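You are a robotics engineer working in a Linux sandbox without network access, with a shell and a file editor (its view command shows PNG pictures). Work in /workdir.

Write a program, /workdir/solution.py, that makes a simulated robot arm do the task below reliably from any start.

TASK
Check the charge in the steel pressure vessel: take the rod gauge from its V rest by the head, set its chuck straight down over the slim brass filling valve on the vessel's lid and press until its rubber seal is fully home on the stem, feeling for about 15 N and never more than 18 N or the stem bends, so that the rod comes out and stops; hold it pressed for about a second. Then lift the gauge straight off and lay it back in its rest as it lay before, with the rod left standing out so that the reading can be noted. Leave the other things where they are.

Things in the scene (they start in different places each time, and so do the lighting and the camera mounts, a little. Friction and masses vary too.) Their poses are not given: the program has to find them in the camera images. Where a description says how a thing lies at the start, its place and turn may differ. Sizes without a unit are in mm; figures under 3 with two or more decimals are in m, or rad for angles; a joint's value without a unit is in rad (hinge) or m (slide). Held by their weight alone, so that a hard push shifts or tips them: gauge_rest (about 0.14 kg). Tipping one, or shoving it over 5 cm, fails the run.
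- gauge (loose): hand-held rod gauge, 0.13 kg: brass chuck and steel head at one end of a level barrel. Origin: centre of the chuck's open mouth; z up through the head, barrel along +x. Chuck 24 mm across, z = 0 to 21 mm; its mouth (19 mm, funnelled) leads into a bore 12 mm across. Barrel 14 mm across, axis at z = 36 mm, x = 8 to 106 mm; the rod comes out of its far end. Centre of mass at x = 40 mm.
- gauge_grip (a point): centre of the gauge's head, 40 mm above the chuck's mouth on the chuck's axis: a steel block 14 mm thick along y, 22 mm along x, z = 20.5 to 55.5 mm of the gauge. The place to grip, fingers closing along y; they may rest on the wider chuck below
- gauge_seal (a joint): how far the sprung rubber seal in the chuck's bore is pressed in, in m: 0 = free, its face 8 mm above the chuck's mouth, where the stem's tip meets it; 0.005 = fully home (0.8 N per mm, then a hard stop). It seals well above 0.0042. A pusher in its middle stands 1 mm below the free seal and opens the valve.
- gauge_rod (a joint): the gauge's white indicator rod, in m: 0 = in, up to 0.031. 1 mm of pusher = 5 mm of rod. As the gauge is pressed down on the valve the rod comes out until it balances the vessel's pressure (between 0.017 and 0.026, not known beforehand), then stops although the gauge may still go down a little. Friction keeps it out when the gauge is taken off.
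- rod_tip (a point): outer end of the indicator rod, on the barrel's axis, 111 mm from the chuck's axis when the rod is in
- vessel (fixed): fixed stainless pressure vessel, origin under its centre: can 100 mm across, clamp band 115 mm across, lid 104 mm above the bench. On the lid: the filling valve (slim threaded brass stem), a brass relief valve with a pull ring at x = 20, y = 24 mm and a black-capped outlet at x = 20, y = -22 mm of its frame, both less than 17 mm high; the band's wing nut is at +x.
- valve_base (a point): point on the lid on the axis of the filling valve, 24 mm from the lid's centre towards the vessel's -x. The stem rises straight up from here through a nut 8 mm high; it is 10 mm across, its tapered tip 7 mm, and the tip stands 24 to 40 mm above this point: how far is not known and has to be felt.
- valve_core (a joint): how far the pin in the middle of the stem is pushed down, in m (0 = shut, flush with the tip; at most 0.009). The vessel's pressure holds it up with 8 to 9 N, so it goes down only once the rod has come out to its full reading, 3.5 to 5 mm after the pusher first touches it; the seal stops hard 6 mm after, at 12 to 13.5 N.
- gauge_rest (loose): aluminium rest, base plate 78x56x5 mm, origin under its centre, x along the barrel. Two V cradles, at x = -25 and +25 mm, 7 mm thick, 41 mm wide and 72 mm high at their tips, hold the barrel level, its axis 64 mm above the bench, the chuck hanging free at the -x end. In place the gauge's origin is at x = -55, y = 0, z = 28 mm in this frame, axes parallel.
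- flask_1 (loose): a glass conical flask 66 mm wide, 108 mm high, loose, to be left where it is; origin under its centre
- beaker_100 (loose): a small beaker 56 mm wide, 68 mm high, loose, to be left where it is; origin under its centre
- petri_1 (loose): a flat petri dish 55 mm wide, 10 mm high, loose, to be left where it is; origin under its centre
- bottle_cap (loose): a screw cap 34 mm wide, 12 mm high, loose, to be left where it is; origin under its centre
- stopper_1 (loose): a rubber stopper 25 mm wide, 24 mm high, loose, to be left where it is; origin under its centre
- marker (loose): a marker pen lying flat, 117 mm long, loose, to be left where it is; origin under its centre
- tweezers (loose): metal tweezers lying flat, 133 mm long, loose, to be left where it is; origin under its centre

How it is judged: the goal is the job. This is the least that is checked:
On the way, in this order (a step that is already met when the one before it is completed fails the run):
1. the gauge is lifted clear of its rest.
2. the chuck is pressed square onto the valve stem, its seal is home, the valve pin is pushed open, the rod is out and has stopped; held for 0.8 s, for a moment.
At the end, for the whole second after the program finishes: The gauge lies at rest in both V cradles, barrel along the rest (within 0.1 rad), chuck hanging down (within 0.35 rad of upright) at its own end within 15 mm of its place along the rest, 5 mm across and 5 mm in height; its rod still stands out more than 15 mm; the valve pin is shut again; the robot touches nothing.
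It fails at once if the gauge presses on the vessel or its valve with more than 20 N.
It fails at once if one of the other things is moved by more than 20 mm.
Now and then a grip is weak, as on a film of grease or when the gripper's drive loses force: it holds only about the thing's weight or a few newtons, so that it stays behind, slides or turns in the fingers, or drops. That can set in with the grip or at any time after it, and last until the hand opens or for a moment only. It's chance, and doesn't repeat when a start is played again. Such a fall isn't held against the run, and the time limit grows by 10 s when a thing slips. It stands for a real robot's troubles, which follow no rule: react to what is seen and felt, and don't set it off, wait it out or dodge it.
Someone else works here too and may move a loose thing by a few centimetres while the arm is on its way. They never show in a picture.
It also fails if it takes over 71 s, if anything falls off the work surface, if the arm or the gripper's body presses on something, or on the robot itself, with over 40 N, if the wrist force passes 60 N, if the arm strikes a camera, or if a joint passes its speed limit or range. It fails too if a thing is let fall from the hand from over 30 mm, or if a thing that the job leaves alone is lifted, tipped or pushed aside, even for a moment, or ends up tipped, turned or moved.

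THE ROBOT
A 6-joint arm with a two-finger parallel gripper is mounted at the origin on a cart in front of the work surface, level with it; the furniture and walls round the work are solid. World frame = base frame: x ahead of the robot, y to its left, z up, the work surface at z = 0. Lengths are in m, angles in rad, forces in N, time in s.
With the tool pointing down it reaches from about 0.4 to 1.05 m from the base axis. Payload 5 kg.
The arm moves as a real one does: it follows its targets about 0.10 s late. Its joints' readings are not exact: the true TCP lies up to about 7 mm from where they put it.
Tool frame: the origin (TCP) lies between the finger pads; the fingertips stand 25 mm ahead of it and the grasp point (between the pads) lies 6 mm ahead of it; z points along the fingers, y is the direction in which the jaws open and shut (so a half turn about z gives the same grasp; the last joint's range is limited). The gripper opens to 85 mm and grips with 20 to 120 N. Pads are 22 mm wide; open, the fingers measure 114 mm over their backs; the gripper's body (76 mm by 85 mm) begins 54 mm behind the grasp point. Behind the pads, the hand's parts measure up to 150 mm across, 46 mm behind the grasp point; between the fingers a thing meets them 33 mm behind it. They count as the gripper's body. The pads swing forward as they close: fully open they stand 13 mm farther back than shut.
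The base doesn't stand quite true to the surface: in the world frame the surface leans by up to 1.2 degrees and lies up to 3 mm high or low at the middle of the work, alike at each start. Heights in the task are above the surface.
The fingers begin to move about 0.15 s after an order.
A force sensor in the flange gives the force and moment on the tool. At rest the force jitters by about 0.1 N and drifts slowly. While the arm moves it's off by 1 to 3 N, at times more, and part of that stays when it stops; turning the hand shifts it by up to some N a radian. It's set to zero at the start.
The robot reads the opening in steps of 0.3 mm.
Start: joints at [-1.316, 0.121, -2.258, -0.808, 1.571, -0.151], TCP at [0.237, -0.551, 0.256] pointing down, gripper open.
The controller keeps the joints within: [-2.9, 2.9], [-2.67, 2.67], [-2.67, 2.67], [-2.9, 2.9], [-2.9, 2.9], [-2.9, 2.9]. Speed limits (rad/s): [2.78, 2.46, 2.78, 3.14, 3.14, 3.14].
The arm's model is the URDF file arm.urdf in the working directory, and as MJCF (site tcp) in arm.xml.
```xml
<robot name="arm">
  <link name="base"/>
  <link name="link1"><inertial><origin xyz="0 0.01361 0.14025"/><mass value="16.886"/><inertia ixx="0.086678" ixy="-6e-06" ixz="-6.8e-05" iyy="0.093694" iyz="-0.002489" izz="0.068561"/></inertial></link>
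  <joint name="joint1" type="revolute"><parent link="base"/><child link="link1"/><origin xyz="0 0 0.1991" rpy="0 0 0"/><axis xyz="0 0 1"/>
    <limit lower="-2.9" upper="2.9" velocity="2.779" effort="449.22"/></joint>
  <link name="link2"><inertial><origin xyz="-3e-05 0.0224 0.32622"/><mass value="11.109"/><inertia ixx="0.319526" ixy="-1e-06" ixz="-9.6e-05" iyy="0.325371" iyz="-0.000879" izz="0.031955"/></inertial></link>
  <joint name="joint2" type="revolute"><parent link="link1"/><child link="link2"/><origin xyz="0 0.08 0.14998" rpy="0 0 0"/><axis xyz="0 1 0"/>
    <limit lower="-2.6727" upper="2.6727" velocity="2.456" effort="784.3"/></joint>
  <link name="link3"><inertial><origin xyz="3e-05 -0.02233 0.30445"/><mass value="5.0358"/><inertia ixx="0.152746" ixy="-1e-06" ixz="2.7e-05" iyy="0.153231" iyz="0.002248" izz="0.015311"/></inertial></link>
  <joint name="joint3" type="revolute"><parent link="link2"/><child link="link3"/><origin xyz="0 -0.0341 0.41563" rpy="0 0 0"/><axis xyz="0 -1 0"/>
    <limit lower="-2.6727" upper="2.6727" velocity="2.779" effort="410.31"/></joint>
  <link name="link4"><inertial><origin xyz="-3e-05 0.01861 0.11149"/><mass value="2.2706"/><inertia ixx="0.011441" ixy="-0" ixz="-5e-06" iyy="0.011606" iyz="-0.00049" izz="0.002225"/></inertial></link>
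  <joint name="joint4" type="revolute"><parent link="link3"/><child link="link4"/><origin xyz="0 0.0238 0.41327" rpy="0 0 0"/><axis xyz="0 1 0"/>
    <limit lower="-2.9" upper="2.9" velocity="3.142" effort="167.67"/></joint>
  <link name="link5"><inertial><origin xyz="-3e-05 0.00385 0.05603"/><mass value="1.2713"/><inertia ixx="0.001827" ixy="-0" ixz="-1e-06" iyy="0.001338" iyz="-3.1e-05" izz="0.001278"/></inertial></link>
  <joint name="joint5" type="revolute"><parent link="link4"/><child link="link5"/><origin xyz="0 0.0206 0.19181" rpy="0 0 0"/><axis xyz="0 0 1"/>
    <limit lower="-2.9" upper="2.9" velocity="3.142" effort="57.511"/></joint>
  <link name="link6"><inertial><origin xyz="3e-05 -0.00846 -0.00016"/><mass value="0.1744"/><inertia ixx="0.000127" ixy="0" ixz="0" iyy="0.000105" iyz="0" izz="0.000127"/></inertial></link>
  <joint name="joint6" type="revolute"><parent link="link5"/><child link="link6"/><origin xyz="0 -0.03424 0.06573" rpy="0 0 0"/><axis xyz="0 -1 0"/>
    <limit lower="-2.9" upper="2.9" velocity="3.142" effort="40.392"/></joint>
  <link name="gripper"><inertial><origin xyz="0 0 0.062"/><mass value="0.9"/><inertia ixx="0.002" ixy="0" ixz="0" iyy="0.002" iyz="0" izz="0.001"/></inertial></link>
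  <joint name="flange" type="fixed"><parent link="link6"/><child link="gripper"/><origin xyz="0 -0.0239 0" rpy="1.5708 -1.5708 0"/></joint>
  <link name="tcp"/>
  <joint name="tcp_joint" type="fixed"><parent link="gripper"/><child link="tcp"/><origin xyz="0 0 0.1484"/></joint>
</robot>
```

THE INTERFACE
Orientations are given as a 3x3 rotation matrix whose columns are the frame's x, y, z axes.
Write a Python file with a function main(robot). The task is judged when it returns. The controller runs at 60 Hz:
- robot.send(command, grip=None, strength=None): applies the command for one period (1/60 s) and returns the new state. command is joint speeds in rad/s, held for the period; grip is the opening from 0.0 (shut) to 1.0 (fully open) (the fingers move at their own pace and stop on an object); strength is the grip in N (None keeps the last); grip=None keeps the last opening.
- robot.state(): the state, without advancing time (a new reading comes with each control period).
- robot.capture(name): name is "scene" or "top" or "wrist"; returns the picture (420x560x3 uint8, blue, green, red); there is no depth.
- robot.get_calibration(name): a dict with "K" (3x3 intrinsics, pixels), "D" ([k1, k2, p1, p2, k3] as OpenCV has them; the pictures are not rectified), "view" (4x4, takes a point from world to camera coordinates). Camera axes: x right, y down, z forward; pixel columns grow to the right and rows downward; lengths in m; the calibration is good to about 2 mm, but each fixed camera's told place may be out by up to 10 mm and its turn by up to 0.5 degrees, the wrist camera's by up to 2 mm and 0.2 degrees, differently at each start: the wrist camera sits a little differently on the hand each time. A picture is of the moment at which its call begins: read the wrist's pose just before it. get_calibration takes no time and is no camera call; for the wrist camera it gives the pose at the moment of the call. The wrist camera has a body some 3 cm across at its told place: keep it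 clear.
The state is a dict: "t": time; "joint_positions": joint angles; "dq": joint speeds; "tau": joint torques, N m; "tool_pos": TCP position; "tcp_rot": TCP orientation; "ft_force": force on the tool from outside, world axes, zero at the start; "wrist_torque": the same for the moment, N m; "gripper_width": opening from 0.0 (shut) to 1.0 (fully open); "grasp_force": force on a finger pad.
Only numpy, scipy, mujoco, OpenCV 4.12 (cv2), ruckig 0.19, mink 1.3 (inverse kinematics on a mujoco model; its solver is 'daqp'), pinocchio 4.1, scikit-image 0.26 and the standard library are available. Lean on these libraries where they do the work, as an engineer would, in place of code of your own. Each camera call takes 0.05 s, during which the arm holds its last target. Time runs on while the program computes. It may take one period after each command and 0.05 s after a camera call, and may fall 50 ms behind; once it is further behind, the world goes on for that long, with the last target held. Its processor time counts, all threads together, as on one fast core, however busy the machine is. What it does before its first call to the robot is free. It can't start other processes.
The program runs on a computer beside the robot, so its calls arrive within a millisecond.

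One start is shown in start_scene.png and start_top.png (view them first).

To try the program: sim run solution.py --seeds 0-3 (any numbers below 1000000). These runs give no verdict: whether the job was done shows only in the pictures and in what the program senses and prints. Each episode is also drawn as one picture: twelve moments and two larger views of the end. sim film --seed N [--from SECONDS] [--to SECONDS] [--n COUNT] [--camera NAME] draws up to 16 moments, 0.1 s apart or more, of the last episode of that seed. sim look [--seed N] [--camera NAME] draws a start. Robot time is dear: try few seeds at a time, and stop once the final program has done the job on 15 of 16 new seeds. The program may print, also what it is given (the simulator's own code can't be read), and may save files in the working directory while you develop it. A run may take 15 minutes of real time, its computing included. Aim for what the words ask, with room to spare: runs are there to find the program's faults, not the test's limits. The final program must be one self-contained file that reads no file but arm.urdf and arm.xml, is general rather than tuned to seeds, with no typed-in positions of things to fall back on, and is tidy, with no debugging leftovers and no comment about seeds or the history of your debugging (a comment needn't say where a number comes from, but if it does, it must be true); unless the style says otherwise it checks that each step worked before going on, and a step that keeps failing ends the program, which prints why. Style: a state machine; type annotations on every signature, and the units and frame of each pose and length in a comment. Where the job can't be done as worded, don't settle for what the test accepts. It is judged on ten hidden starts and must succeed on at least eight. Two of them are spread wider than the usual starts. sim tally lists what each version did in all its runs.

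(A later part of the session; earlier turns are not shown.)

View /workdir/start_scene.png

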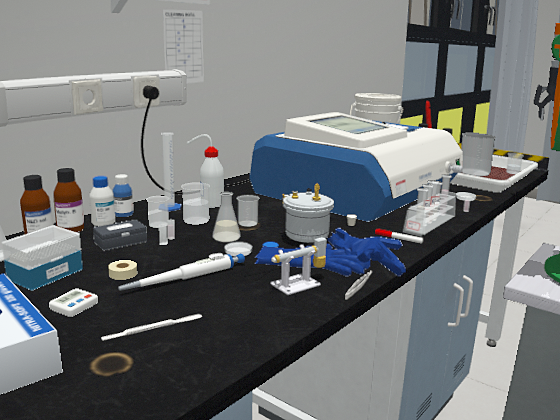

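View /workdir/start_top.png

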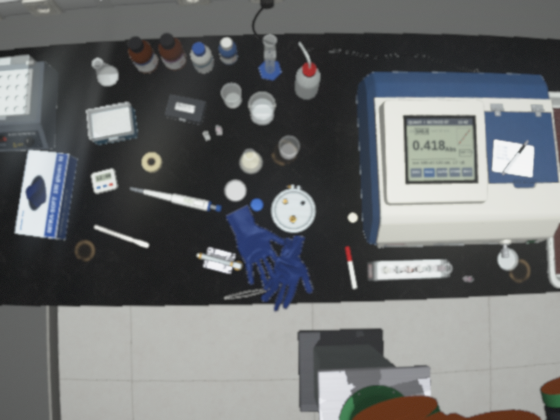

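```bash
cd /workdir; cat > solution.py <<'E'
"""Read a pressure vessel's charge with a rod gauge, then lay the gauge back in its rest.

Units are m, rad, N and s, except where a comment says mm or px. A pose is a 4x4 matrix
that takes points from a thing's own frame to the world frame (the robot's base frame),
unless its comment names another frame.
"""
from __future__ import annotations

from enum import Enum, auto
from typing import Any, Callable, NamedTuple, Sequence

import cv2
import mink
import mujoco
import numpy as np
import ruckig
from scipy.spatial.transform import Rotation

Array = np.ndarray
Vector = Sequence[float] | Array

cv2.setNumThreads(1)

MM = 1e-3  # m
PERIOD = 1 / 60  # s, one control period
UP = np.array([0.0, 0.0, 1.0])  # world frame


# ---------------------------------------------------------------- poses

def shift(x: float, y: float, z: float) -> Array:
    """Pose that only translates, by x, y, z (m)."""
    pose = np.eye(4)
    pose[:3, 3] = x, y, z
    return pose


def turn(x: float, y: float, z: float) -> Array:
    """Pose that only rotates, by the rotation vector x, y, z (rad)."""
    pose = np.eye(4)
    pose[:3, :3] = Rotation.from_rotvec([x, y, z]).as_matrix()
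    return pose


def placed(pose: Array, position: Vector) -> Array:
    """The pose's orientation at another position (m, same frame as the pose)."""
    moved = pose.copy()
    moved[:3, 3] = position
    return moved


def at_height(pose: Array, z: float) -> Array:
    """The pose moved vertically to the height z (m, world frame)."""
    return placed(pose, (pose[0, 3], pose[1, 3], z))


def apply(pose: Array, points: Vector) -> Array:
    """Points (m) of the pose's own frame, in its parent frame."""
    return np.asarray(points) @ pose[:3, :3].T + pose[:3, 3]


def inverse(pose: Array) -> Array:
    return np.linalg.inv(pose)


def heading(pose: Array) -> float:
    """Direction of the pose's x axis about the vertical (rad, world frame)."""
    return float(np.arctan2(pose[1, 0], pose[0, 0]))


def levelled(pose: Array) -> Array:
    """The pose with its position and heading kept and its z axis straight up."""
    return placed(turn(0, 0, heading(pose)), pose[:3, 3])


def apart(a: Array, b: Array) -> tuple[float, float]:
    """Distance (m) and angle (rad) between two poses in the same frame."""
    step = inverse(a) @ b
    return float(np.linalg.norm(step[:3, 3])), float(Rotation.from_matrix(step[:3, :3]).magnitude())


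# ---------------------------------------------------------------- pictures

class View:
    """One picture, freed of lens distortion, as maps of what is brass and what is bright metal."""

    BORDER = 10  # px added all round, so that undistorting crops nothing that matters

    def __init__(self, picture: Array, calibration: dict[str, Array]) -> None:
        self.from_world = np.array(calibration["view"])  # pose of the world in the camera frame
        self.lens = np.array(calibration["K"], float)  # px
        self.lens[:2, 2] += self.BORDER
        size = (picture.shape[1] + 2 * self.BORDER, picture.shape[0] + 2 * self.BORDER)  # px
        columns, rows = cv2.initUndistortRectifyMap(
            calibration["K"], calibration["D"], None, self.lens, size, cv2.CV_32FC1)
        self.known = ((columns > 0) & (columns < picture.shape[1] - 1)
                      & (rows > 0) & (rows < picture.shape[0] - 1)).astype(np.float32)
        blue, green, red = cv2.split(
            cv2.remap(picture, columns, rows, cv2.INTER_LINEAR).astype(np.float32))
        # Yellow and pale are in grey levels; brass and solid run from 0 to 1 and ignore shadows.
        self.yellow = np.maximum(np.minimum(red, 1.35 * green) - blue, 0)
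        self.pale = np.maximum(np.minimum(red, green) - 0.4 * np.maximum(blue - red, 0), 0)
        bench = min(np.percentile(self.pale[::8, ::8], 35), 45)
        self.brass = np.clip((self.yellow / (red + 30) - 0.06) / 0.2, 0, 1)
        self.solid = np.clip((self.pale - np.float32(bench) - 25) / 40, 0, 1)

    def project(self, points: Array) -> Array:
        """Pixels of points (m, world frame)."""
        seen = apply(self.from_world, points) @ self.lens.T
        return seen[..., :2] / seen[..., 2:]

    def flatten(self, layer: Array, corner: Vector, cell: float, size: tuple[int, int]) -> Array:
        """A map redrawn on a level grid of `cell` (m) from `corner` (m, world frame) along x and y."""
        grid = np.array([[cell, 0, corner[0]], [0, cell, corner[1]], [0, 0, corner[2]], [0, 0, 1]])
        return cv2.warpPerspective(layer, self.lens @ self.from_world[:3] @ grid, size,
                                   flags=cv2.INTER_LINEAR | cv2.WARP_INVERSE_MAP)

    def hide(self, shape: Shape, pose: Array) -> View:
        """Mark the pixels that a shape at this pose covers as telling nothing."""
        for corners in shape.parts:
            hull = cv2.convexHull(self.project(apply(pose, corners)).round().astype(np.int32))
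            cv2.fillConvexPoly(self.known, hull, 0)
            cv2.polylines(self.known, [hull], True, 0, 7)
        return self


def sample(layer: Array, pixels: Array) -> Array:
    """A map's values at an n x m x 2 array of pixels."""
    return cv2.remap(layer, pixels.astype(np.float32), None, cv2.INTER_LINEAR)


# ---------------------------------------------------------------- shapes

STEEL, BRASS = 1, 2


class Outline(NamedTuple):
    points: Array  # m, the shape's frame
    pixels: Array  # px
    normals: Array  # unit vectors in the picture, from brass or solid to what is not
    brass: Array  # whether the edge is one of brass


class Shape:
    """A rigid thing made of convex parts, each given by its corners (mm, own frame) and its metal."""

    def __init__(self, parts: Sequence[tuple[Array, int]]) -> None:
        self.parts = [corners * MM for corners, _ in parts]  # m, own frame
        self.metal = np.array([metal for _, metal in parts] + [0])  # the last is for a ray's miss
        spec = mujoco.MjSpec()
        for index, corners in enumerate(self.parts):
            spec.add_mesh(name=str(index), uservert=corners.ravel())
            spec.worldbody.add_geom(type=mujoco.mjtGeom.mjGEOM_MESH, meshname=str(index))
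        self.model = spec.compile()
        self.data = mujoco.MjData(self.model)
        mujoco.mj_forward(self.model, self.data)

    def part_at(self, view: View, pose: Array, pixels: Array) -> Array:
        """Index of the part seen at each pixel, -1 for none."""
        camera = inverse(view.from_world @ pose)  # in the shape's frame
        rays = np.c_[pixels, np.ones(len(pixels))] @ np.linalg.inv(view.lens).T @ camera[:3, :3].T
        hit, distance = np.zeros(len(rays), np.int32), np.zeros(len(rays))
        mujoco.mj_multiRay(self.model, self.data, camera[:3, 3].copy(), rays.ravel(), None, True,
                           -1, hit, distance, None, len(rays), 10.0)
        return hit

    def outline(self, view: View, pose: Array, spacing: float = 2.5) -> Outline:
        """Visible edges against the background or the other metal, a point every `spacing` px."""
        points, normals, owners = [], [], []
        for index, corners in enumerate(self.parts):
            pixels = view.project(apply(pose, corners))
            hull = cv2.convexHull(pixels.astype(np.float32), returnPoints=False)[:, 0]
            hull = np.r_[hull, hull[0]]
            sides = np.diff(pixels[hull], axis=0)
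            lengths = np.linalg.norm(sides, axis=1)
            ends = np.r_[0, lengths.cumsum()]
            along = np.arange(spacing / 2, ends[-1], spacing)
            side = np.searchsorted(ends, along) - 1
            share = ((along - ends[side]) / lengths[side])[:, None]
            points.append(corners[hull[side]] * (1 - share) + corners[hull[side + 1]] * share)
            normals.append(np.c_[sides[side, 1], -sides[side, 0]] / lengths[side, None])
            owners.append(np.full(len(along), index))
        points, normals, owners = np.vstack(points), np.vstack(normals), np.concatenate(owners)
        pixels = view.project(apply(pose, points))
        inner = self.part_at(view, pose, pixels - 0.7 * normals)
        outer = self.metal[self.part_at(view, pose, pixels + 1.5 * normals)]
        keep = (inner == owners) & (self.metal[inner] != outer)
        normals[outer == BRASS] *= -1
        brass = (self.metal[inner] == BRASS) | (outer == BRASS)
        return Outline(points[keep], pixels[keep], normals[keep], brass[keep])


def box(low: Vector, high: Vector, bevel: float = 0.0) -> Array:
    """Corners of a box with bevelled edges (mm)."""
    return np.unique([[x, y, z] for cut in bevel * (1 - np.eye(3))
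                      for x in (low[0] + cut[0], high[0] - cut[0])
                      for y in (low[1] + cut[1], high[1] - cut[1])
                      for z in (low[2] + cut[2], high[2] - cut[2])], axis=0)


def circle(radius: float, count: int = 24) -> Array:
    """Points evenly round a circle, in the radius's unit."""
    angles = np.arange(count) * 2 * np.pi / count
    return radius * np.c_[np.cos(angles), np.sin(angles)]


def on_barrel(start: float, end: float, radius: float) -> Array:
    """Corners of a cylinder on the barrel's axis (mm, gauge frame)."""
    return np.array([[x, y, 36 + z] for x in (start, end) for y, z in circle(radius)])


# Parts in mm, each in its thing's frame. The collars, bevels and posts were measured in pictures.
GAUGE_PARTS = [
    (np.array([[x, y, z] for z, r in ((0, 12), (19.8, 12), (21, 10)) for x, y in circle(r)]), BRASS),
    (box((-11, -6.9, 20.5), (11, 6.9, 55.3), 2.2), STEEL),
    (on_barrel(8, 13.5, 7), STEEL),
    (on_barrel(13.5, 18.9, 7.3), BRASS),
    (on_barrel(18.9, 99.4, 7), STEEL),
    (on_barrel(99.4, 106, 7.4), BRASS),
]
REST_PARTS = (
    [(box((-39, -27.9, 0), (39, 27.9, 5)), STEEL)]
    + [(box((x - 3.4, -6, 5), (x + 3.4, 6, 53)), STEEL) for x in (-25, 25)]
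    + [(np.array([[x + dx, side * y, z] for dx in (-3.4, 3.4)
                  for y, z in ((0, 53.6), (17.8, 72), (20.2, 69.4), (0, 50))]), STEEL)
       for x in (-25, 25) for side in (-1, 1)])
GAUGE = Shape(GAUGE_PARTS)
REST = Shape(REST_PARTS)
SEAT = shift(-0.055, 0, 0.028)  # pose of the gauge in the rest's frame
LID_HEIGHT = 0.104  # m above the bench
VALVE_BASE = np.array([-0.024, 0, LID_HEIGHT])  # m, vessel frame


# ---------------------------------------------------------------- finding things

class Probe(NamedTuple):
    """A point (mm, the thing's frame, z above the bench) where a map should be high or low."""
    x: float
    y: float
    z: float
    layer: str
    weight: float


GAUGE_PROBES = (
    [Probe(x, 0, 66, "solid", 1) for x in range(-6, 107, 10)]
    + [Probe(x, 0, 66, "brass", -0.7) for x in range(26, 92, 10)]
    + [Probe(102, 0, 66, "brass", 4), Probe(15, 0, 66, "brass", 3)]
    + [Probe(0, y, 48, "brass", 1) for y in (-10, 10)]
    + [Probe(-3, 0, 82, "brass", -1), Probe(-5, 0, 82, "solid", 2)]
    + [Probe(x, y, 66, "solid", -0.7) for x in (-6, 4, 104, 112) for y in (-20, 20)]
    + [Probe(x, 0, 66, "solid", -1) for x in (-24, 150)]
    + [Probe(x, y, 66, "solid", 0.4) for x in (30, 80) for y in (-14, 14)]
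    + [Probe(x, y, 66, "brass", -1) for x in (15, 102) for y in (-20, 20)])
VESSEL_PROBES = (
    [Probe(x, y, 104, "solid", 1) for x, y in circle(52, 16)]
    + [Probe(x, y, 104, "solid", -0.6) for x, y in circle(64, 16)]
    + [Probe(x, y, 104, "brass", -0.4) for x, y in circle(42, 16)]
    + [Probe(x - 24, y, 112, "brass", 1.5) for x, y in circle(4, 4)]
    + [Probe(20, 24, 112, "brass", 3), Probe(20, -22, 112, "solid", -3),
       Probe(20, -22, 112, "brass", -3), Probe(0, 0, 104, "solid", 3), Probe(0, 0, 104, "brass", -2)])


def search(view: View, probes: Sequence[Probe], centre: Vector, reach: float,
           cell: float) -> tuple[Array, float]:
    """Best level pose at bench height for the probes, and its score (at most 1).

    Tries every heading at each `cell` (m) within `reach` (m) of `centre` (m, world x and y).
    """
    count = int(2 * reach / cell) + 1
    margin = int(max(np.hypot(p.x, p.y) for p in probes) * MM / cell) + 2  # cells
    low = np.asarray(centre)[:2] - reach
    layers = {(z, name): view.flatten(getattr(view, name), (*(low - margin * cell), z * MM), cell,
                                      (count + 2 * margin,) * 2)
              for z, name in {(p.z, p.layer) for p in probes}}
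    best, best_score = np.eye(4), -np.inf
    for cos, sin in circle(MM / cell, 72):
        score = np.zeros((count, count), np.float32)
        for p in probes:
            row, column = margin + round(sin * p.x + cos * p.y), margin + round(cos * p.x - sin * p.y)
            score += p.weight * layers[p.z, p.layer][row:row + count, column:column + count]
        _, top, _, place = cv2.minMaxLoc(score)
        if top > best_score:
            best = shift(*(low + cell * np.array(place)), 0) @ turn(0, 0, np.arctan2(sin, cos))
            best_score = top
    return best, best_score / sum(p.weight for p in probes if p.weight > 0)


def match(shape: Shape, view: View, poses: Sequence[Array], offsets: Array) -> Array:
    """Of the poses, each moved by each offset (m, world frame), the one whose outline shows best."""
    best, best_score = poses[0], -np.inf
    for pose in poses:
        line = shape.outline(view, pose, 5)
        if not len(line.points):
            continue
        pixels = view.project(apply(pose, line.points)[None] + offsets[:, None])
        inner, outer = pixels - 2.5 * line.normals, pixels + 2.5 * line.normals
        step = np.where(line.brass, sample(view.brass, inner) - sample(view.brass, outer),
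                        sample(view.solid, inner) - sample(view.solid, outer))
        score = (step * sample(view.known, pixels) * np.where(line.brass, 2, 1)).sum(axis=1)
        if score.max() > best_score:
            best, best_score = shift(*offsets[score.argmax()]) @ pose, score.max()
    return best


def find_edges(view: View, line: Outline, reach: float) -> tuple[Array, Array]:
    """For each outline point: how far along its normal the edge is (px), and whether there is one."""
    along = np.arange(-reach - 2, reach + 2.01, 0.5)  # px
    pixels = line.pixels[:, None] + along[None, :, None] * line.normals[:, None]
    brass = line.brass[:, None]
    kind = np.where(brass, sample(view.brass, pixels), sample(view.solid, pixels))
    level = np.where(brass, sample(view.yellow, pixels), sample(view.pale, pixels))
    known = sample(view.known, pixels)
    step = (kind[:, :-8] - kind[:, 8:]) * known[:, :-8] * known[:, 8:]
    drop = np.maximum(level[:, 2:-6] - level[:, 6:-2], 0) / (level[:, :-8] + 30)
    score = np.maximum(step, 0) * drop * np.exp(-0.5 * (along[4:-4] / reach) ** 2)
    rows, peak = np.arange(len(score))[:, None], score.argmax(axis=1)[:, None]
    near = peak + np.arange(1, 7)
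    slope = np.maximum(level[rows, near] - level[rows, near + 1], 0) ** 2 + 1e-6
    found = (step[rows, peak] > 0.4) & (score[rows, peak] > 0.1)
    return (slope * (along[near] + 0.25)).sum(axis=1) / slope.sum(axis=1), found[:, 0]


class Fit(NamedTuple):
    pose: Array
    support: float  # share of the outline that lies within a pixel of an edge
    brass_support: float  # the same for the edges of brass alone


def fit(shape: Shape, views: Sequence[View], guess: Array, spread: Vector) -> Fit:
    """Pull a shape's outline onto the edges in the views.

    `spread` is how far the guess may be out, along (m) and about (rad) the shape's own axes.
    """
    pose, total = guess, np.zeros(6)
    stiffness = np.diag(1 / np.square(spread))
    for reach in (8, 5, 3, 2, 2):  # px
        slopes, errors, found, brass = [], [], [], []
        for view in views:
            line = shape.outline(view, pose)
            if not len(line.points):
                return Fit(guess, 0.0, 0.0)
            error, hit = find_edges(view, line, reach)
            in_camera = view.from_world @ pose
            seen = apply(in_camera, line.points)
            slope = np.c_[line.normals, -(line.normals * seen[:, :2]).sum(axis=1) / seen[:, 2]]
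            slope = slope * view.lens[0, 0] / seen[:, 2:] @ in_camera[:3, :3]  # px per m
            shown = sample(view.known, line.pixels[None])[0] > 0.99
            slopes.append(np.c_[slope, np.cross(line.points, slope)][shown])
            errors.append(error[shown])
            found.append(hit[shown])
            brass.append(line.brass[shown])
        slopes, errors, found, brass = map(np.concatenate, (slopes, errors, found, brass))
        step = np.zeros(6)
        for _ in range(6):
            weight = found / (1 + (4 * (errors - slopes @ step) / reach) ** 2)
            step = np.linalg.solve(slopes.T @ (slopes * weight[:, None]) + stiffness,
                                   slopes.T @ (weight * errors) - stiffness @ total)
        total += step
        pose = pose @ shift(*step[:3]) @ turn(*step[3:])
    close = found & (np.abs(errors - slopes @ step) < 1)
    return Fit(pose, close.sum() / max(len(close), 50), close[brass].sum() / max(brass.sum(), 20))


def sight_stem(view: View, guess: Array) -> Array:
    """A point (m, world frame) on the line of sight to the dark ring round the valve's pin.

    It is looked for near `guess` (m, world frame), at that height.
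    """
    cell, half = 0.2 * MM, 80  # m, cells
    corner = guess - np.array([half * cell, half * cell, 0])
    yellow = view.flatten(view.yellow, corner, cell, (2 * half + 1,) * 2)
    score = np.zeros_like(yellow)
    for direction in circle(MM / cell, 20):
        pin, ring, rim = (np.roll(yellow, -np.round(radius * direction[::-1]).astype(int), (0, 1))
                          for radius in (1.5, 2.5, 3.4))  # mm
        sides = np.minimum(pin, rim)
        score += (sides - ring) / (np.maximum(sides, ring) + 15)
    place = cv2.minMaxLoc(cv2.GaussianBlur(score, (0, 0), 1.0))[3]
    return corner + cell * np.array([*place, 0])


def cross_sights(views: Sequence[View], points: Sequence[Array]) -> tuple[Array, float]:
    """Where the views' lines of sight through the points meet (m, world frame), and the worst miss (m)."""
    across = []
    for view, point in zip(views, points):
        ray = point - inverse(view.from_world)[:3, 3]
        across.append(np.eye(3) - np.outer(ray, ray) / (ray @ ray))
    meeting = np.linalg.solve(sum(across), sum(a @ point for a, point in zip(across, points)))
    return meeting, max(np.linalg.norm(a @ (meeting - point)) for a, point in zip(across, points))


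def rod_reading(view: View, gauge: Array) -> float:
    """How far the white rod is seen to stand out (m), with the gauge at this pose."""
    out = np.arange(-3, 34, 0.25) * MM
    axis = np.c_[0.111 + out, 0 * out, 0 * out + 0.036]  # m, gauge frame
    dark = cv2.blur(sample(view.solid, view.project(apply(gauge, axis))[None]), (5, 1))[0] < 0.3
    return float(out[dark.argmax()] if dark.any() else out[-1])


# ---------------------------------------------------------------- the arm

class Pace(NamedTuple):
    speed: float  # m/s
    acceleration: float  # m/s^2
    jerk: float  # m/s^3


FAST = Pace(0.8, 1.2, 5.0)
BRISK = Pace(0.3, 0.6, 2.5)
GENTLE = Pace(0.08, 0.2, 1.0)
SLOW = Pace(0.02, 0.08, 0.5)

FULL_OPENING = 0.085  # m
JOINT_SPEEDS = np.array([2.78, 2.46, 2.78, 3.14, 3.14, 3.14])  # rad/s, the limits


class Failure(Exception):
    """The job can't go on; the message says why."""


class Arm:
    """Moves the tool along straight lines and keeps the latest readings."""

    def __init__(self, robot: Any) -> None:
        self.robot = robot
        self.kinematics = mink.Configuration(mujoco.MjModel.from_xml_path("arm.xml"))
        self.task = mink.FrameTask("tcp", "site", position_cost=1.0, orientation_cost=0.3)
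        self.limits = [mink.ConfigurationLimit(self.kinematics.model, min_distance_from_limits=0.05)]
        self.state = robot.state()
        self.kinematics.update(np.array(self.state["joint_positions"]))
        self.target = self.pose  # where the tool was last told to be
        self.opening, self.strength = FULL_OPENING, 20.0  # m, N: as last ordered
        self.force = np.zeros(3)  # N, world frame, lightly smoothed

    @property
    def pose(self) -> Array:
        """The tool's pose by the joints' readings."""
        pose = shift(*self.state["tool_pos"])
        pose[:3, :3] = self.state["tcp_rot"]
        return pose

    @property
    def width(self) -> float:
        """The gap between the pads (m)."""
        return self.state["gripper_width"] * FULL_OPENING

    @property
    def time(self) -> float:
        return self.state["t"]

    def step(self, target: Array) -> None:
        """Steer the tool towards a pose for one control period."""
        self.target = target
        self.task.set_target(mink.SE3.from_matrix(target))
        speeds = mink.solve_ik(self.kinematics, [self.task], PERIOD, "daqp", limits=self.limits)
        speeds /= max(1.0, np.max(np.abs(speeds) / JOINT_SPEEDS) / 0.75)
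        self.kinematics.integrate_inplace(speeds, PERIOD)
        self.state = self.robot.send(speeds, grip=self.opening / FULL_OPENING, strength=self.strength)
        self.force = self.force + 0.4 * (np.array(self.state["ft_force"]) - self.force)

    def hold(self, duration: float) -> Array:
        """Stay put for `duration` (s); returns the mean force meanwhile (N, world frame)."""
        forces = []
        for _ in range(round(duration / PERIOD)):
            self.step(self.target)
            forces.append(self.state["ft_force"])
        return np.mean(forces, axis=0)

    def settle(self, tolerance: float) -> None:
        """Wait until the tool has stayed within `tolerance` (m) of its target for a moment."""
        calm, deadline = 0, self.time + 1.5
        while calm < 8 and self.time < deadline:
            self.step(self.target)
            calm = calm + 1 if apart(self.pose, self.target)[0] < tolerance else 0

    def move(self, goal: Array, pace: Pace, stop: Callable[[], bool] | None = None) -> bool:
        """Move the tool straight to a pose; False if `stop` ended the move early."""
        start = self.target
        spin = Rotation.from_matrix(goal[:3, :3] @ start[:3, :3].T).as_rotvec()  # rad, world frame
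        path = goal[:3, 3] - start[:3, 3]  # m, world frame
        length = max(np.linalg.norm(path), 0.15 * np.linalg.norm(spin), 1e-5)  # m; turning counts too
        plan, profile = ruckig.InputParameter(1), ruckig.Trajectory(1)
        plan.target_position = [length]
        plan.max_velocity, plan.max_acceleration, plan.max_jerk = ([limit] for limit in pace)
        ruckig.Ruckig(1).calculate(plan, profile)
        for moment in np.arange(PERIOD, profile.duration + PERIOD, PERIOD):
            share = profile.at_time(min(moment, profile.duration))[0][0] / length
            self.step(placed(turn(*(share * spin)) @ start, start[:3, 3] + share * path))
            if stop is not None and stop():
                return False
        return True

    def pushed(self, limit: float) -> Callable[[], bool]:
        """A test for whether the force has changed from its present value by over `limit` (N)."""
        start = self.force
        return lambda: bool(np.linalg.norm(self.force - start) > limit)

    def set_fingers(self, opening: float, strength: float) -> None:
        """Order an opening (m) and a grip (N), and wait until the fingers have stopped."""
        self.opening, self.strength = opening, strength
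        self.hold(0.25)
        for _ in range(20):
            before = self.width
            self.hold(0.1)
            if abs(self.width - before) < 0.2 * MM:
                break

    def look(self, camera: str = "wrist") -> View:
        """Take a picture; `pose` then is the tool's pose at the moment of the picture."""
        self.state = self.robot.state()
        calibration = self.robot.get_calibration(camera)
        return View(self.robot.capture(camera), calibration)


# ---------------------------------------------------------------- the job

FLIP = turn(np.pi, 0, 0)  # a level frame turned to point down, x kept
GRIP = shift(0, 0, 0.0485) @ FLIP  # pose of the tool in the gauge's frame: fingertips just over the chuck
APPROACH_OPENING = 0.028  # m; narrow, as the vessel may stand close by
GRIP_FORCE = 80.0  # N
TRAVEL_HEIGHT = 0.21  # m, world frame: the tool, with the gauge clear of everything round the work
PRESS_FORCE = 15.0  # N
HOME_DEPTH = 0.013  # m, gauge frame: the stem's tip above the mouth with the seal home
TOUCH_DEPTH = 0.007  # m, gauge frame: the stem's tip above the mouth as it meets the pusher
TRIES = 4  # how often a state may be entered


class State(Enum):
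    SURVEY = auto()
    FIND_VALVE = auto()
    FIND_GAUGE = auto()
    GRASP = auto()
    LIFT = auto()
    CARRY = auto()
    PRESS = auto()
    WITHDRAW = auto()
    FIND_REST = auto()
    LAY = auto()
    INSPECT = auto()
    RECOVER = auto()
    DONE = auto()


class Job:
    """The state machine: each state is a method that checks its own work and names the next state."""

    def __init__(self, robot: Any) -> None:
        self.arm = Arm(robot)
        self.vessel = np.eye(4)  # pose
        self.tip = np.zeros(3)  # m, world frame: the tip of the valve's stem
        self.rest = np.eye(4)  # pose
        self.gauge = np.eye(4)  # pose, as last seen
        self.seat = SEAT  # pose of the gauge in the rest's frame, as it lay
        self.held = inverse(GRIP)  # pose of the gauge in the tool's frame
        self.pressed = False  # whether a reading has been taken

    def run(self) -> None:
        visits = dict.fromkeys(State, 0)
        state = State.SURVEY
        while state is not State.DONE:
            visits[state] += 1
            if visits[state] > TRIES:
                raise Failure(f"step {state.name} was tried {TRIES} times")
            self.say(state.name)
            state = getattr(self, state.name.lower())()

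    def say(self, message: str) -> None:
        print(f"{self.arm.time:5.1f} s  {message}")

    def tool_for(self, gauge: Array) -> Array:
        """The tool's pose that puts the held gauge at this pose."""
        return gauge @ inverse(self.held)

    def travel(self, goal: Array) -> None:
        """Go to a tool pose by way of the travel height."""
        arm = self.arm
        if arm.target[2, 3] < TRAVEL_HEIGHT - 0.02:
            arm.move(at_height(arm.target, TRAVEL_HEIGHT), BRISK)
        if goal[2, 3] < TRAVEL_HEIGHT - 0.02:
            arm.move(at_height(goal, TRAVEL_HEIGHT), BRISK)
        arm.move(goal, BRISK)

    def steady_look(self) -> View:
        self.arm.hold(0.2)
        return self.arm.look()

    def check_hold(self) -> bool:
        """Measure how the gauge sits in the hand; False if it has slipped."""
        view = self.arm.look()
        tool = self.arm.pose
        seen = fit(GAUGE, [view], tool @ self.held, (3 * MM, 3 * MM, 3 * MM, 0.003, 0.03, 0.02))
        held = inverse(tool) @ seen.pose
        distance, angle = apart(held, self.held)
        self.say(f"DBG held {dbg(held @ FLIP)} {seen.support:.2f} {seen.brass_support:.2f} w {self.arm.width*1e3:.1f}")
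        if seen.brass_support < 0.3 or distance > 4 * MM or angle > 0.06:
            return False
        self.held = held
        return True

    def see_gauge_on_rest(self, views: Sequence[View]) -> bool:
        """Update the poses of the gauge and the rest under it from the views; False if not seen."""
        guess, score = search(views[-1], GAUGE_PROBES, self.gauge[:2, 3], 0.08, 2 * MM)
        guess = at_height(guess, SEAT[2, 3])
        seen = fit(GAUGE, views, guess, (0.01, 0.01, 0.005, 0.02, 0.01, 0.1))
        self.say(f"DBG gauge {dbg(seen.pose)} {score:.2f} {seen.support:.2f} {seen.brass_support:.2f}")
        if seen.brass_support < 0.4:
            return False
        self.gauge = seen.pose
        return True

    def survey(self) -> State:
        """Find the vessel and the gauge roughly, from above, and swing the hand over the bench."""
        arm = self.arm
        view = arm.look("top")
        camera = inverse(view.from_world)
        middle = camera[:3, 3] - camera[:3, 2] * camera[2, 3] / camera[2, 2]  # m, world: the view's centre
        self.vessel, vessel_score = search(view, VESSEL_PROBES, middle, 0.4, 3 * MM)
        gauge, gauge_score = search(view, GAUGE_PROBES, middle, 0.4, 3 * MM)
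        self.say(f"DBG {dbg(self.vessel)} {vessel_score:.2f} {dbg(gauge)} {gauge_score:.2f}")
        if vessel_score < 0.55 or gauge_score < 0.7:
            self.say("the vessel or the gauge doesn't show in the top picture")
            return State.SURVEY
        self.gauge = at_height(gauge, SEAT[2, 3])
        self.rest = self.gauge @ inverse(SEAT)
        arm.move(at_height(arm.target, 0.36), FAST)
        arm.move(placed(levelled(gauge) @ FLIP, (*self.vessel[:2, 3], 0.36)), FAST)
        return State.FIND_VALVE

    def find_valve(self) -> State:
        """Triangulate the stem's tip, with the hand turned as it will be for pressing."""
        views, sights = [], []
        for x, y in ((-0.073, 0.023), (0.0, 0.0)):  # m, level frame: the camera, then the tool over the stem
            over = placed(levelled(self.rest), apply(self.vessel, VALVE_BASE))
            self.arm.move(at_height(over @ shift(x, y, 0) @ FLIP, 0.2), BRISK)
            views.append(self.steady_look())
            self.vessel, score = search(views[-1], VESSEL_PROBES, self.vessel[:2, 3], 0.04, 1.5 * MM)
            sights.append(sight_stem(views[-1], apply(self.vessel, VALVE_BASE) + 0.032 * UP))
        self.tip, miss = cross_sights(views, sights)
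        offset = self.tip - apply(self.vessel, VALVE_BASE)  # m, world frame
        self.say(f"DBG tip {np.round(self.tip*1e3,1)} miss {miss*1e3:.2f} off {np.round(offset*1e3,1)} {score:.2f}")
        if miss > 1 * MM or np.linalg.norm(offset[:2]) > 9 * MM or abs(offset[2] - 0.032) > 0.02:
            self.say("the views of the stem's tip don't agree")
            return State.FIND_VALVE
        return State.FIND_GAUGE

    def find_gauge(self) -> State:
        """Measure the gauge and its rest from the side and from above the head."""
        arm = self.arm
        arm.opening = APPROACH_OPENING
        self.travel(at_height(levelled(self.gauge) @ shift(0, 0.08, 0) @ FLIP, 0.2))
        views = [self.steady_look()]
        if not self.see_gauge_on_rest(views):
            self.say("the gauge isn't where it was seen")
            return State.FIND_GAUGE
        arm.move(at_height(levelled(self.gauge) @ FLIP, 0.19), BRISK)
        arm.move(shift(0, 0, 0.05) @ levelled(self.gauge) @ GRIP, BRISK)
        views.append(self.steady_look())
        if not self.see_gauge_on_rest(views):
            self.say("the gauge has moved")
            return State.FIND_GAUGE
        offsets = np.outer(np.arange(-12, 13) * MM, self.gauge[:3, 0])
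        for view in views:
            view.hide(GAUGE, self.gauge)
        guess = match(REST, views[0], [self.gauge @ inverse(SEAT)], offsets)
        seen = fit(REST, views, guess, (5 * MM, 1 * MM, 1 * MM, 0.02, 0.005, 0.005))
        self.rest = seen.pose
        self.seat = shift((inverse(self.rest) @ self.gauge)[0, 3], 0, SEAT[2, 3])
        self.say(f"DBG rest {dbg(self.rest)} {seen.support:.2f} rel {dbg(inverse(self.rest) @ self.gauge)}")
        return State.GRASP

    def grasp(self) -> State:
        """Lower the fingers round the head, look once more and close them."""
        arm = self.arm
        goal = self.gauge @ GRIP
        arm.move(goal, GENTLE, arm.pushed(6.0))
        arm.settle(0.7 * MM)
        seen = fit(GAUGE, [arm.look()], self.gauge, (3 * MM, 3 * MM, 2 * MM, 0.005, 0.005, 0.02))
        self.say(f"DBG at grasp {dbg(seen.pose)} {seen.support:.2f} {seen.brass_support:.2f}")
        if seen.brass_support < 0.3 or apart(seen.pose @ GRIP, arm.pose)[0] > 3 * MM:
            self.say("the head isn't between the fingers")
            return State.FIND_GAUGE
        self.held = inverse(arm.pose) @ seen.pose
        arm.set_fingers(0.0, GRIP_FORCE)
        if not 0.011 < arm.width < 0.016 or not self.check_hold():
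            self.say("the fingers didn't close on the head")
            arm.set_fingers(APPROACH_OPENING, GRIP_FORCE)
            return State.FIND_GAUGE
        return State.LIFT

    def lift(self) -> State:
        """Raise the gauge a little, see that it came along, then take it clear of the rest."""
        arm = self.arm
        start = arm.target
        arm.move(shift(0, 0, 0.008) @ start, GENTLE)
        arm.hold(0.15)
        if not self.check_hold():
            self.say("the gauge stayed behind or turned: setting it down to grip it anew")
            arm.move(start, GENTLE, arm.pushed(4.0))
            arm.set_fingers(APPROACH_OPENING, GRIP_FORCE)
            return State.FIND_GAUGE
        arm.move(at_height(start, TRAVEL_HEIGHT), BRISK)
        return State.CARRY if self.check_hold() else State.RECOVER

    def over_stem(self, depth: float) -> Array:
        """The tool's pose that has the stem's tip `depth` (m) inside the chuck, on its axis."""
        return self.tool_for(placed(self.rest, self.tip) @ shift(0, 0, -depth))

    def carry(self) -> State:
        """Bring the chuck to just over the stem."""
        arm = self.arm
        arm.move(at_height(self.over_stem(0), TRAVEL_HEIGHT), BRISK)
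        if not self.check_hold():
            return State.RECOVER
        arm.move(self.over_stem(-0.005), GENTLE)
        arm.settle(0.5 * MM)
        return State.PRESS if self.check_hold() else State.RECOVER

    def press(self) -> State:
        """Feel the way down the stem to the set force and hold it, giving way sideways."""
        arm = self.arm
        axis = self.rest[:3, 2]  # world frame: up the stem
        arm.move(self.over_stem(TOUCH_DEPTH - 0.004), SLOW, arm.pushed(4.0))
        arm.hold(0.2)
        zero = arm.hold(0.25)  # N, world frame
        steady, deadline = 0.0, arm.time + 12.0
        while steady < 1.1 and arm.time < deadline:
            force = arm.force - zero
            push = force @ axis
            side = force - push * axis
            excess = max(np.linalg.norm(side) - 1.0, 0.0)
            speed = np.clip(0.25 * MM * (PRESS_FORCE - push), -3 * MM, 4 * MM)  # m/s, downward
            velocity = -speed * axis + 0.5 * MM * excess * side / (excess + 1.0)
            arm.step(shift(*(velocity * PERIOD)) @ arm.target)
            steady = steady + PERIOD if abs(push - PRESS_FORCE) < 1.0 else 0.0
        depth = apply(inverse(arm.pose @ self.held), self.tip)  # m, gauge frame
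        self.say(f"DBG depth {np.round(depth*1e3,2)} force {np.round(force,2)} zero {np.round(zero,2)}")
        self.pressed = steady >= 1.1 and abs(depth[2] - HOME_DEPTH) < 4 * MM
        return State.WITHDRAW

    def withdraw(self) -> State:
        """Lift the gauge straight off the stem."""
        arm = self.arm
        arm.move(shift(*(0.02 * self.rest[:3, 2])) @ arm.target, GENTLE)
        if not self.check_hold():
            return State.RECOVER
        return State.FIND_REST if self.pressed else State.CARRY

    def find_rest(self) -> State:
        """Look for the rest afresh, past the held gauge, in case it has been moved."""
        arm = self.arm
        arm.move(at_height(arm.target, TRAVEL_HEIGHT), BRISK)
        arm.move(at_height(levelled(self.rest) @ shift(-0.055, 0.07, 0) @ FLIP, TRAVEL_HEIGHT), BRISK)
        arm.hold(0.2)
        if not self.check_hold():
            return State.RECOVER
        view = arm.look()
        view.hide(GAUGE, arm.pose @ self.held)
        grid = np.arange(-24, 25) * 2.5 * MM
        guess = match(REST, view, [self.rest @ turn(0, 0, a) for a in np.arange(-5, 6) * 0.08],
                      np.array([[x, y, 0] for x in grid for y in grid]))
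        seen = fit(REST, [view], guess, (5 * MM, 5 * MM, 0.3 * MM, 0.002, 0.002, 0.05))
        self.say(f"DBG rest {dbg(seen.pose)} {seen.support:.2f}")
        if seen.support < 0.25:
            return State.FIND_REST
        self.rest = seen.pose
        return State.LAY

    def lay(self) -> State:
        """Lower the barrel into the cradles until they bear it, and let go."""
        arm = self.arm
        seat = self.rest @ self.seat
        arm.move(at_height(self.tool_for(seat), TRAVEL_HEIGHT), BRISK)
        arm.move(self.tool_for(shift(0, 0, 0.025) @ seat), BRISK)
        if not self.check_hold():
            return State.RECOVER
        arm.move(self.tool_for(shift(0, 0, 0.004) @ seat), GENTLE)
        arm.settle(0.7 * MM)
        zero = arm.hold(0.15)
        touched = not arm.move(self.tool_for(shift(0, 0, -0.004) @ seat), Pace(0.005, 0.05, 0.5),
                               lambda: (arm.force - zero)[2] > 1.0)
        self.gauge = arm.pose @ self.held
        self.say(f"DBG touched {touched} {dbg(inverse(seat) @ self.gauge)}")
        arm.target = arm.pose
        arm.set_fingers(APPROACH_OPENING, GRIP_FORCE)
        arm.move(shift(0, 0, 0.1) @ arm.target, BRISK)
        return State.INSPECT

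    def inspect(self) -> State:
        """See that the gauge lies in its place with the rod out."""
        view = self.steady_look()
        if not self.see_gauge_on_rest([view]):
            return State.RECOVER
        reading = rod_reading(view, self.gauge)
        self.say(f"DBG final {dbg(inverse(self.rest @ self.seat) @ self.gauge)} rod {reading*1e3:.1f}")
        return State.DONE

    def recover(self) -> State:
        self.arm.hold(0.5)
        self.arm.look(); self.arm.look("top"); self.arm.look("scene")
        raise Failure("the gauge slipped")


def dbg(pose: Array) -> str:
    return str(np.r_[pose[:3, 3] * 1e3, Rotation.from_matrix(pose[:3, :3]).as_euler("xyz", degrees=True)].round(1).tolist())


def main(robot: Any) -> None:
    try:
        Job(robot).run()
    except Failure as failure:
        print(f"Stopped: {failure}.")
E
cat > dev/wrap.py <<'E'

import pickle as _pk
class _Rec:
    def __init__(s,r): s.r=r; s.log=[]; s.shots=[]; s.job=None
    def state(s): return s.r.state()
    def get_calibration(s,n): return s.r.get_calibration(n)
    def capture(s,n):
        d=dict(cam=n,cal=s.r.get_calibration(n),st=s.r.state()); d['im']=s.r.capture(n); s.shots.append(d); return d['im']
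    def send(s,c,grip=None,strength=None):
        st=s.r.send(c,grip=grip,strength=strength); s.log.append((s.job.arm.target.copy(),st)); return st
def main(robot):
    r=_Rec(robot); tag='%04d'%(int(abs(robot.get_calibration('top')['view'][:3,3]).sum()*1e7)%10000)
    print('tag',tag)
    try:
        r.job=Job(r)
        if '_hack' in globals(): _hack(r.job)
        r.job.run()
    except Failure as f: print('Stopped:',f)
    finally: _pk.dump((r.shots,r.log),open(f'dev/runs/{tag}.pkl','wb'))
E
mkdir -p dev/runs; cat > dev/go.sh <<'E'
#!/bin/bash
cd /workdir; cat solution.py dev/wrap.py $2 > dev/run.py; sim run dev/run.py --seeds $1
E
chmod +x dev/go.sh
cat > dev/t0.py <<'E'
import sys,pickle,time; sys.path.insert(0,'.')
from solution import *
for f in('d3','d12'):
    sh,log=pickle.load(open(f'dev/{f}.pkl','rb'))
    t=time.process_time(); v=View(sh[0]['im'],sh[0]['cal']); w,sc=search(v,VESSEL_PROBES,(.6,.3),.4,.003); g,sg=search(v,GAUGE_PROBES,(.6,.3),.4,.003); print(dbg(w),sc,dbg(g),sg,time.process_time()-t)
    vs=[View(s['im'],s['cal']) for s in sh if s['tag']=='v']; ps=[]
    for v in vs:
        t=time.process_time(); w,sc=search(v,VESSEL_PROBES,w[:2,3],.04,.0015); ps.append(sight_stem(v,apply(w,VALVE_BASE)+.032*UP)); print(ps[-1]*1e3,time.process_time()-t)
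    for c in ((0,1),(1,2),(0,2),(1,3),(2,3)): p,m=cross_sights([vs[i] for i in c],[ps[i] for i in c]); print(c,(p*1e3).round(2),round(m*1e3,2))
held=inverse(GRIP)
for s in sh:
    if s['tag']=='h' and s['cam']=='wrist':
        v=View(s['im'],s['cal']); tool=shift(*s['st']['tool_pos']); tool[:3,:3]=s['st']['tcp_rot']
        r=fit(GAUGE,[v],tool@held,(3 * MM, 3 * MM, 3 * MM, 0.003, 0.03, 0.02)); print(dbg(inverse(tool)@r.pose@FLIP),r[1:])
        rest=shift(.6028,.178,.0237)@turn(0,0,np.radians(74.25))@inverse(SEAT); v.hide(GAUGE,r.pose); t=time.process_time()
        grid = np.arange(-24, 25) * 2.5 * MM
        guess = match(REST, v, [shift(.02,-.02,0)@rest @ turn(0, 0, a) for a in np.arange(-5, 6) * 0.08],np.array([[x, y, 0] for x in grid for y in grid]))
        r=fit(REST, [v], guess, (5 * MM, 5 * MM, 0.3 * MM, 0.002, 0.002, 0.05)); print('     rest',dbg(inverse(rest)@r.pose),r[1],time.process_time()-t)
E
python dev/t0.py
```

```text
[533.0, 344.0, 0.0, 0.0, 0.0, 20.0] 0.8673225130353656 [563.0, 77.0, 0.0, 0.0, 0.0, 75.0] 0.9405322966536857 0.191336395
[508.5473771  345.59151656 136.        ] 0.029603556000000086
[509.01778017 346.08834292 136.        ] 0.0284488140000001
[508.36461393 345.23244374 136.        ] 0.027332142000000115
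[509.91778017 345.68834292 136.        ] 0.026983511999999932
(0, 1) [507.51 343.83 130.07] 0.09
(1, 2) [508.08 345.08 133.5 ] 0.32
(0, 2) [508.18 345.19 134.75] 0.13
(1, 3) [508.29 344.74 133.05] 0.19
(2, 3) [507.92 344.77 133.01] 0.4
[449.0, 332.0, 0.0, 0.0, 0.0, -10.0] 0.8343986102512905 [605.0, 185.0, 0.0, 0.0, 0.0, 75.0] 0.9407603256101531 0.18926273100000013
[424.3473771  330.60848344 136.        ] 0.0264158109999999
[422.6 328.6 136. ] 0.026244029999999974
[419.79132725 339.99173783 136.        ] 0.02660601100000015
[425.7473771  326.60848344 136.        ] 0.02633871099999996
[421.81778017 325.31165708 136.        ] 0.02655571099999987
(0, 1) [422.55 328.12 129.11] 0.24
(1, 2) [421.59 327.04 104.88] 0.17
(0, 2) [420.66 327.53 116.5 ] 4.06
(1, 3) [422.3  328.19 126.48] 0.11
(2, 3) [419.92 330.85 116.15] 1.41
[-1.6, -0.0, 50.8, 0.2, -1.4, -0.3] (np.float64(0.44077134986225897), np.float64(0.6587301587301587))
     rest [-1.4, 0.4, -0.6, 0.1, 0.1, 0.4] 0.7241379310344828 0.3181265590000002
[-1.7, -0.1, 50.8, 0.2, -1.5, -0.2] (np.float64(0.6208791208791209), np.float64(0.6377952755905512))
     rest [-1.7, 0.8, -0.3, 0.1, 0.1, 0.2] 0.7213114754098361 0.20596223700000005
[-1.8, -0.1, 50.7, 0.2, -1.7, -0.2] (np.float64(0.7068493150684931), np.float64(0.640625))
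     rest [-2.2, 1.3, -0.0, 0.0, 0.0, 0.1] 0.8918918918918919 0.12437149099999978
[-1.8, -0.1, 50.8, 0.2, -1.7, -0.2] (np.float64(0.8082191780821918), np.float64(0.640625))
     rest [-1.8, 1.7, -0.2, 0.0, 0.1, 0.5] 0.9281045751633987 0.16030579699999992
[-1.5, -0.1, 51.1, 0.2, -1.2, -0.2] (np.float64(0.5785123966942148), np.float64(0.5905511811023622))
     rest [-1.7, 1.5, -0.0, 0.0, 0.1, 0.1] 0.8319327731092437 0.13903790399999982
[-1.7, -0.1, 50.9, 0.2, -1.6, -0.2] (np.float64(0.6493150684931507), np.float64(0.6589147286821705))
     rest [-1.4, 0.3, -0.1, 0.0, 0.0, -0.6] 0.941747572815534 0.14332708000000016
[-1.5, -0.1, 51.2, 0.1, -1.1, -0.1] (np.float64(0.5934065934065934), np.float64(0.5546875))
     rest [-1.6, 0.7, -0.0, 0.0, -0.0, -0.1] 0.651685393258427 0.14615947500000015
[-1.7, -0.0, 50.8, 0.2, -1.5, -0.3] (np.float64(0.6813186813186813), np.float64(0.6220472440944882))
     rest [-1.8, 1.0, -0.1, 0.0, 0.0, 0.1] 0.9240506329113924 0.1491832099999999
```

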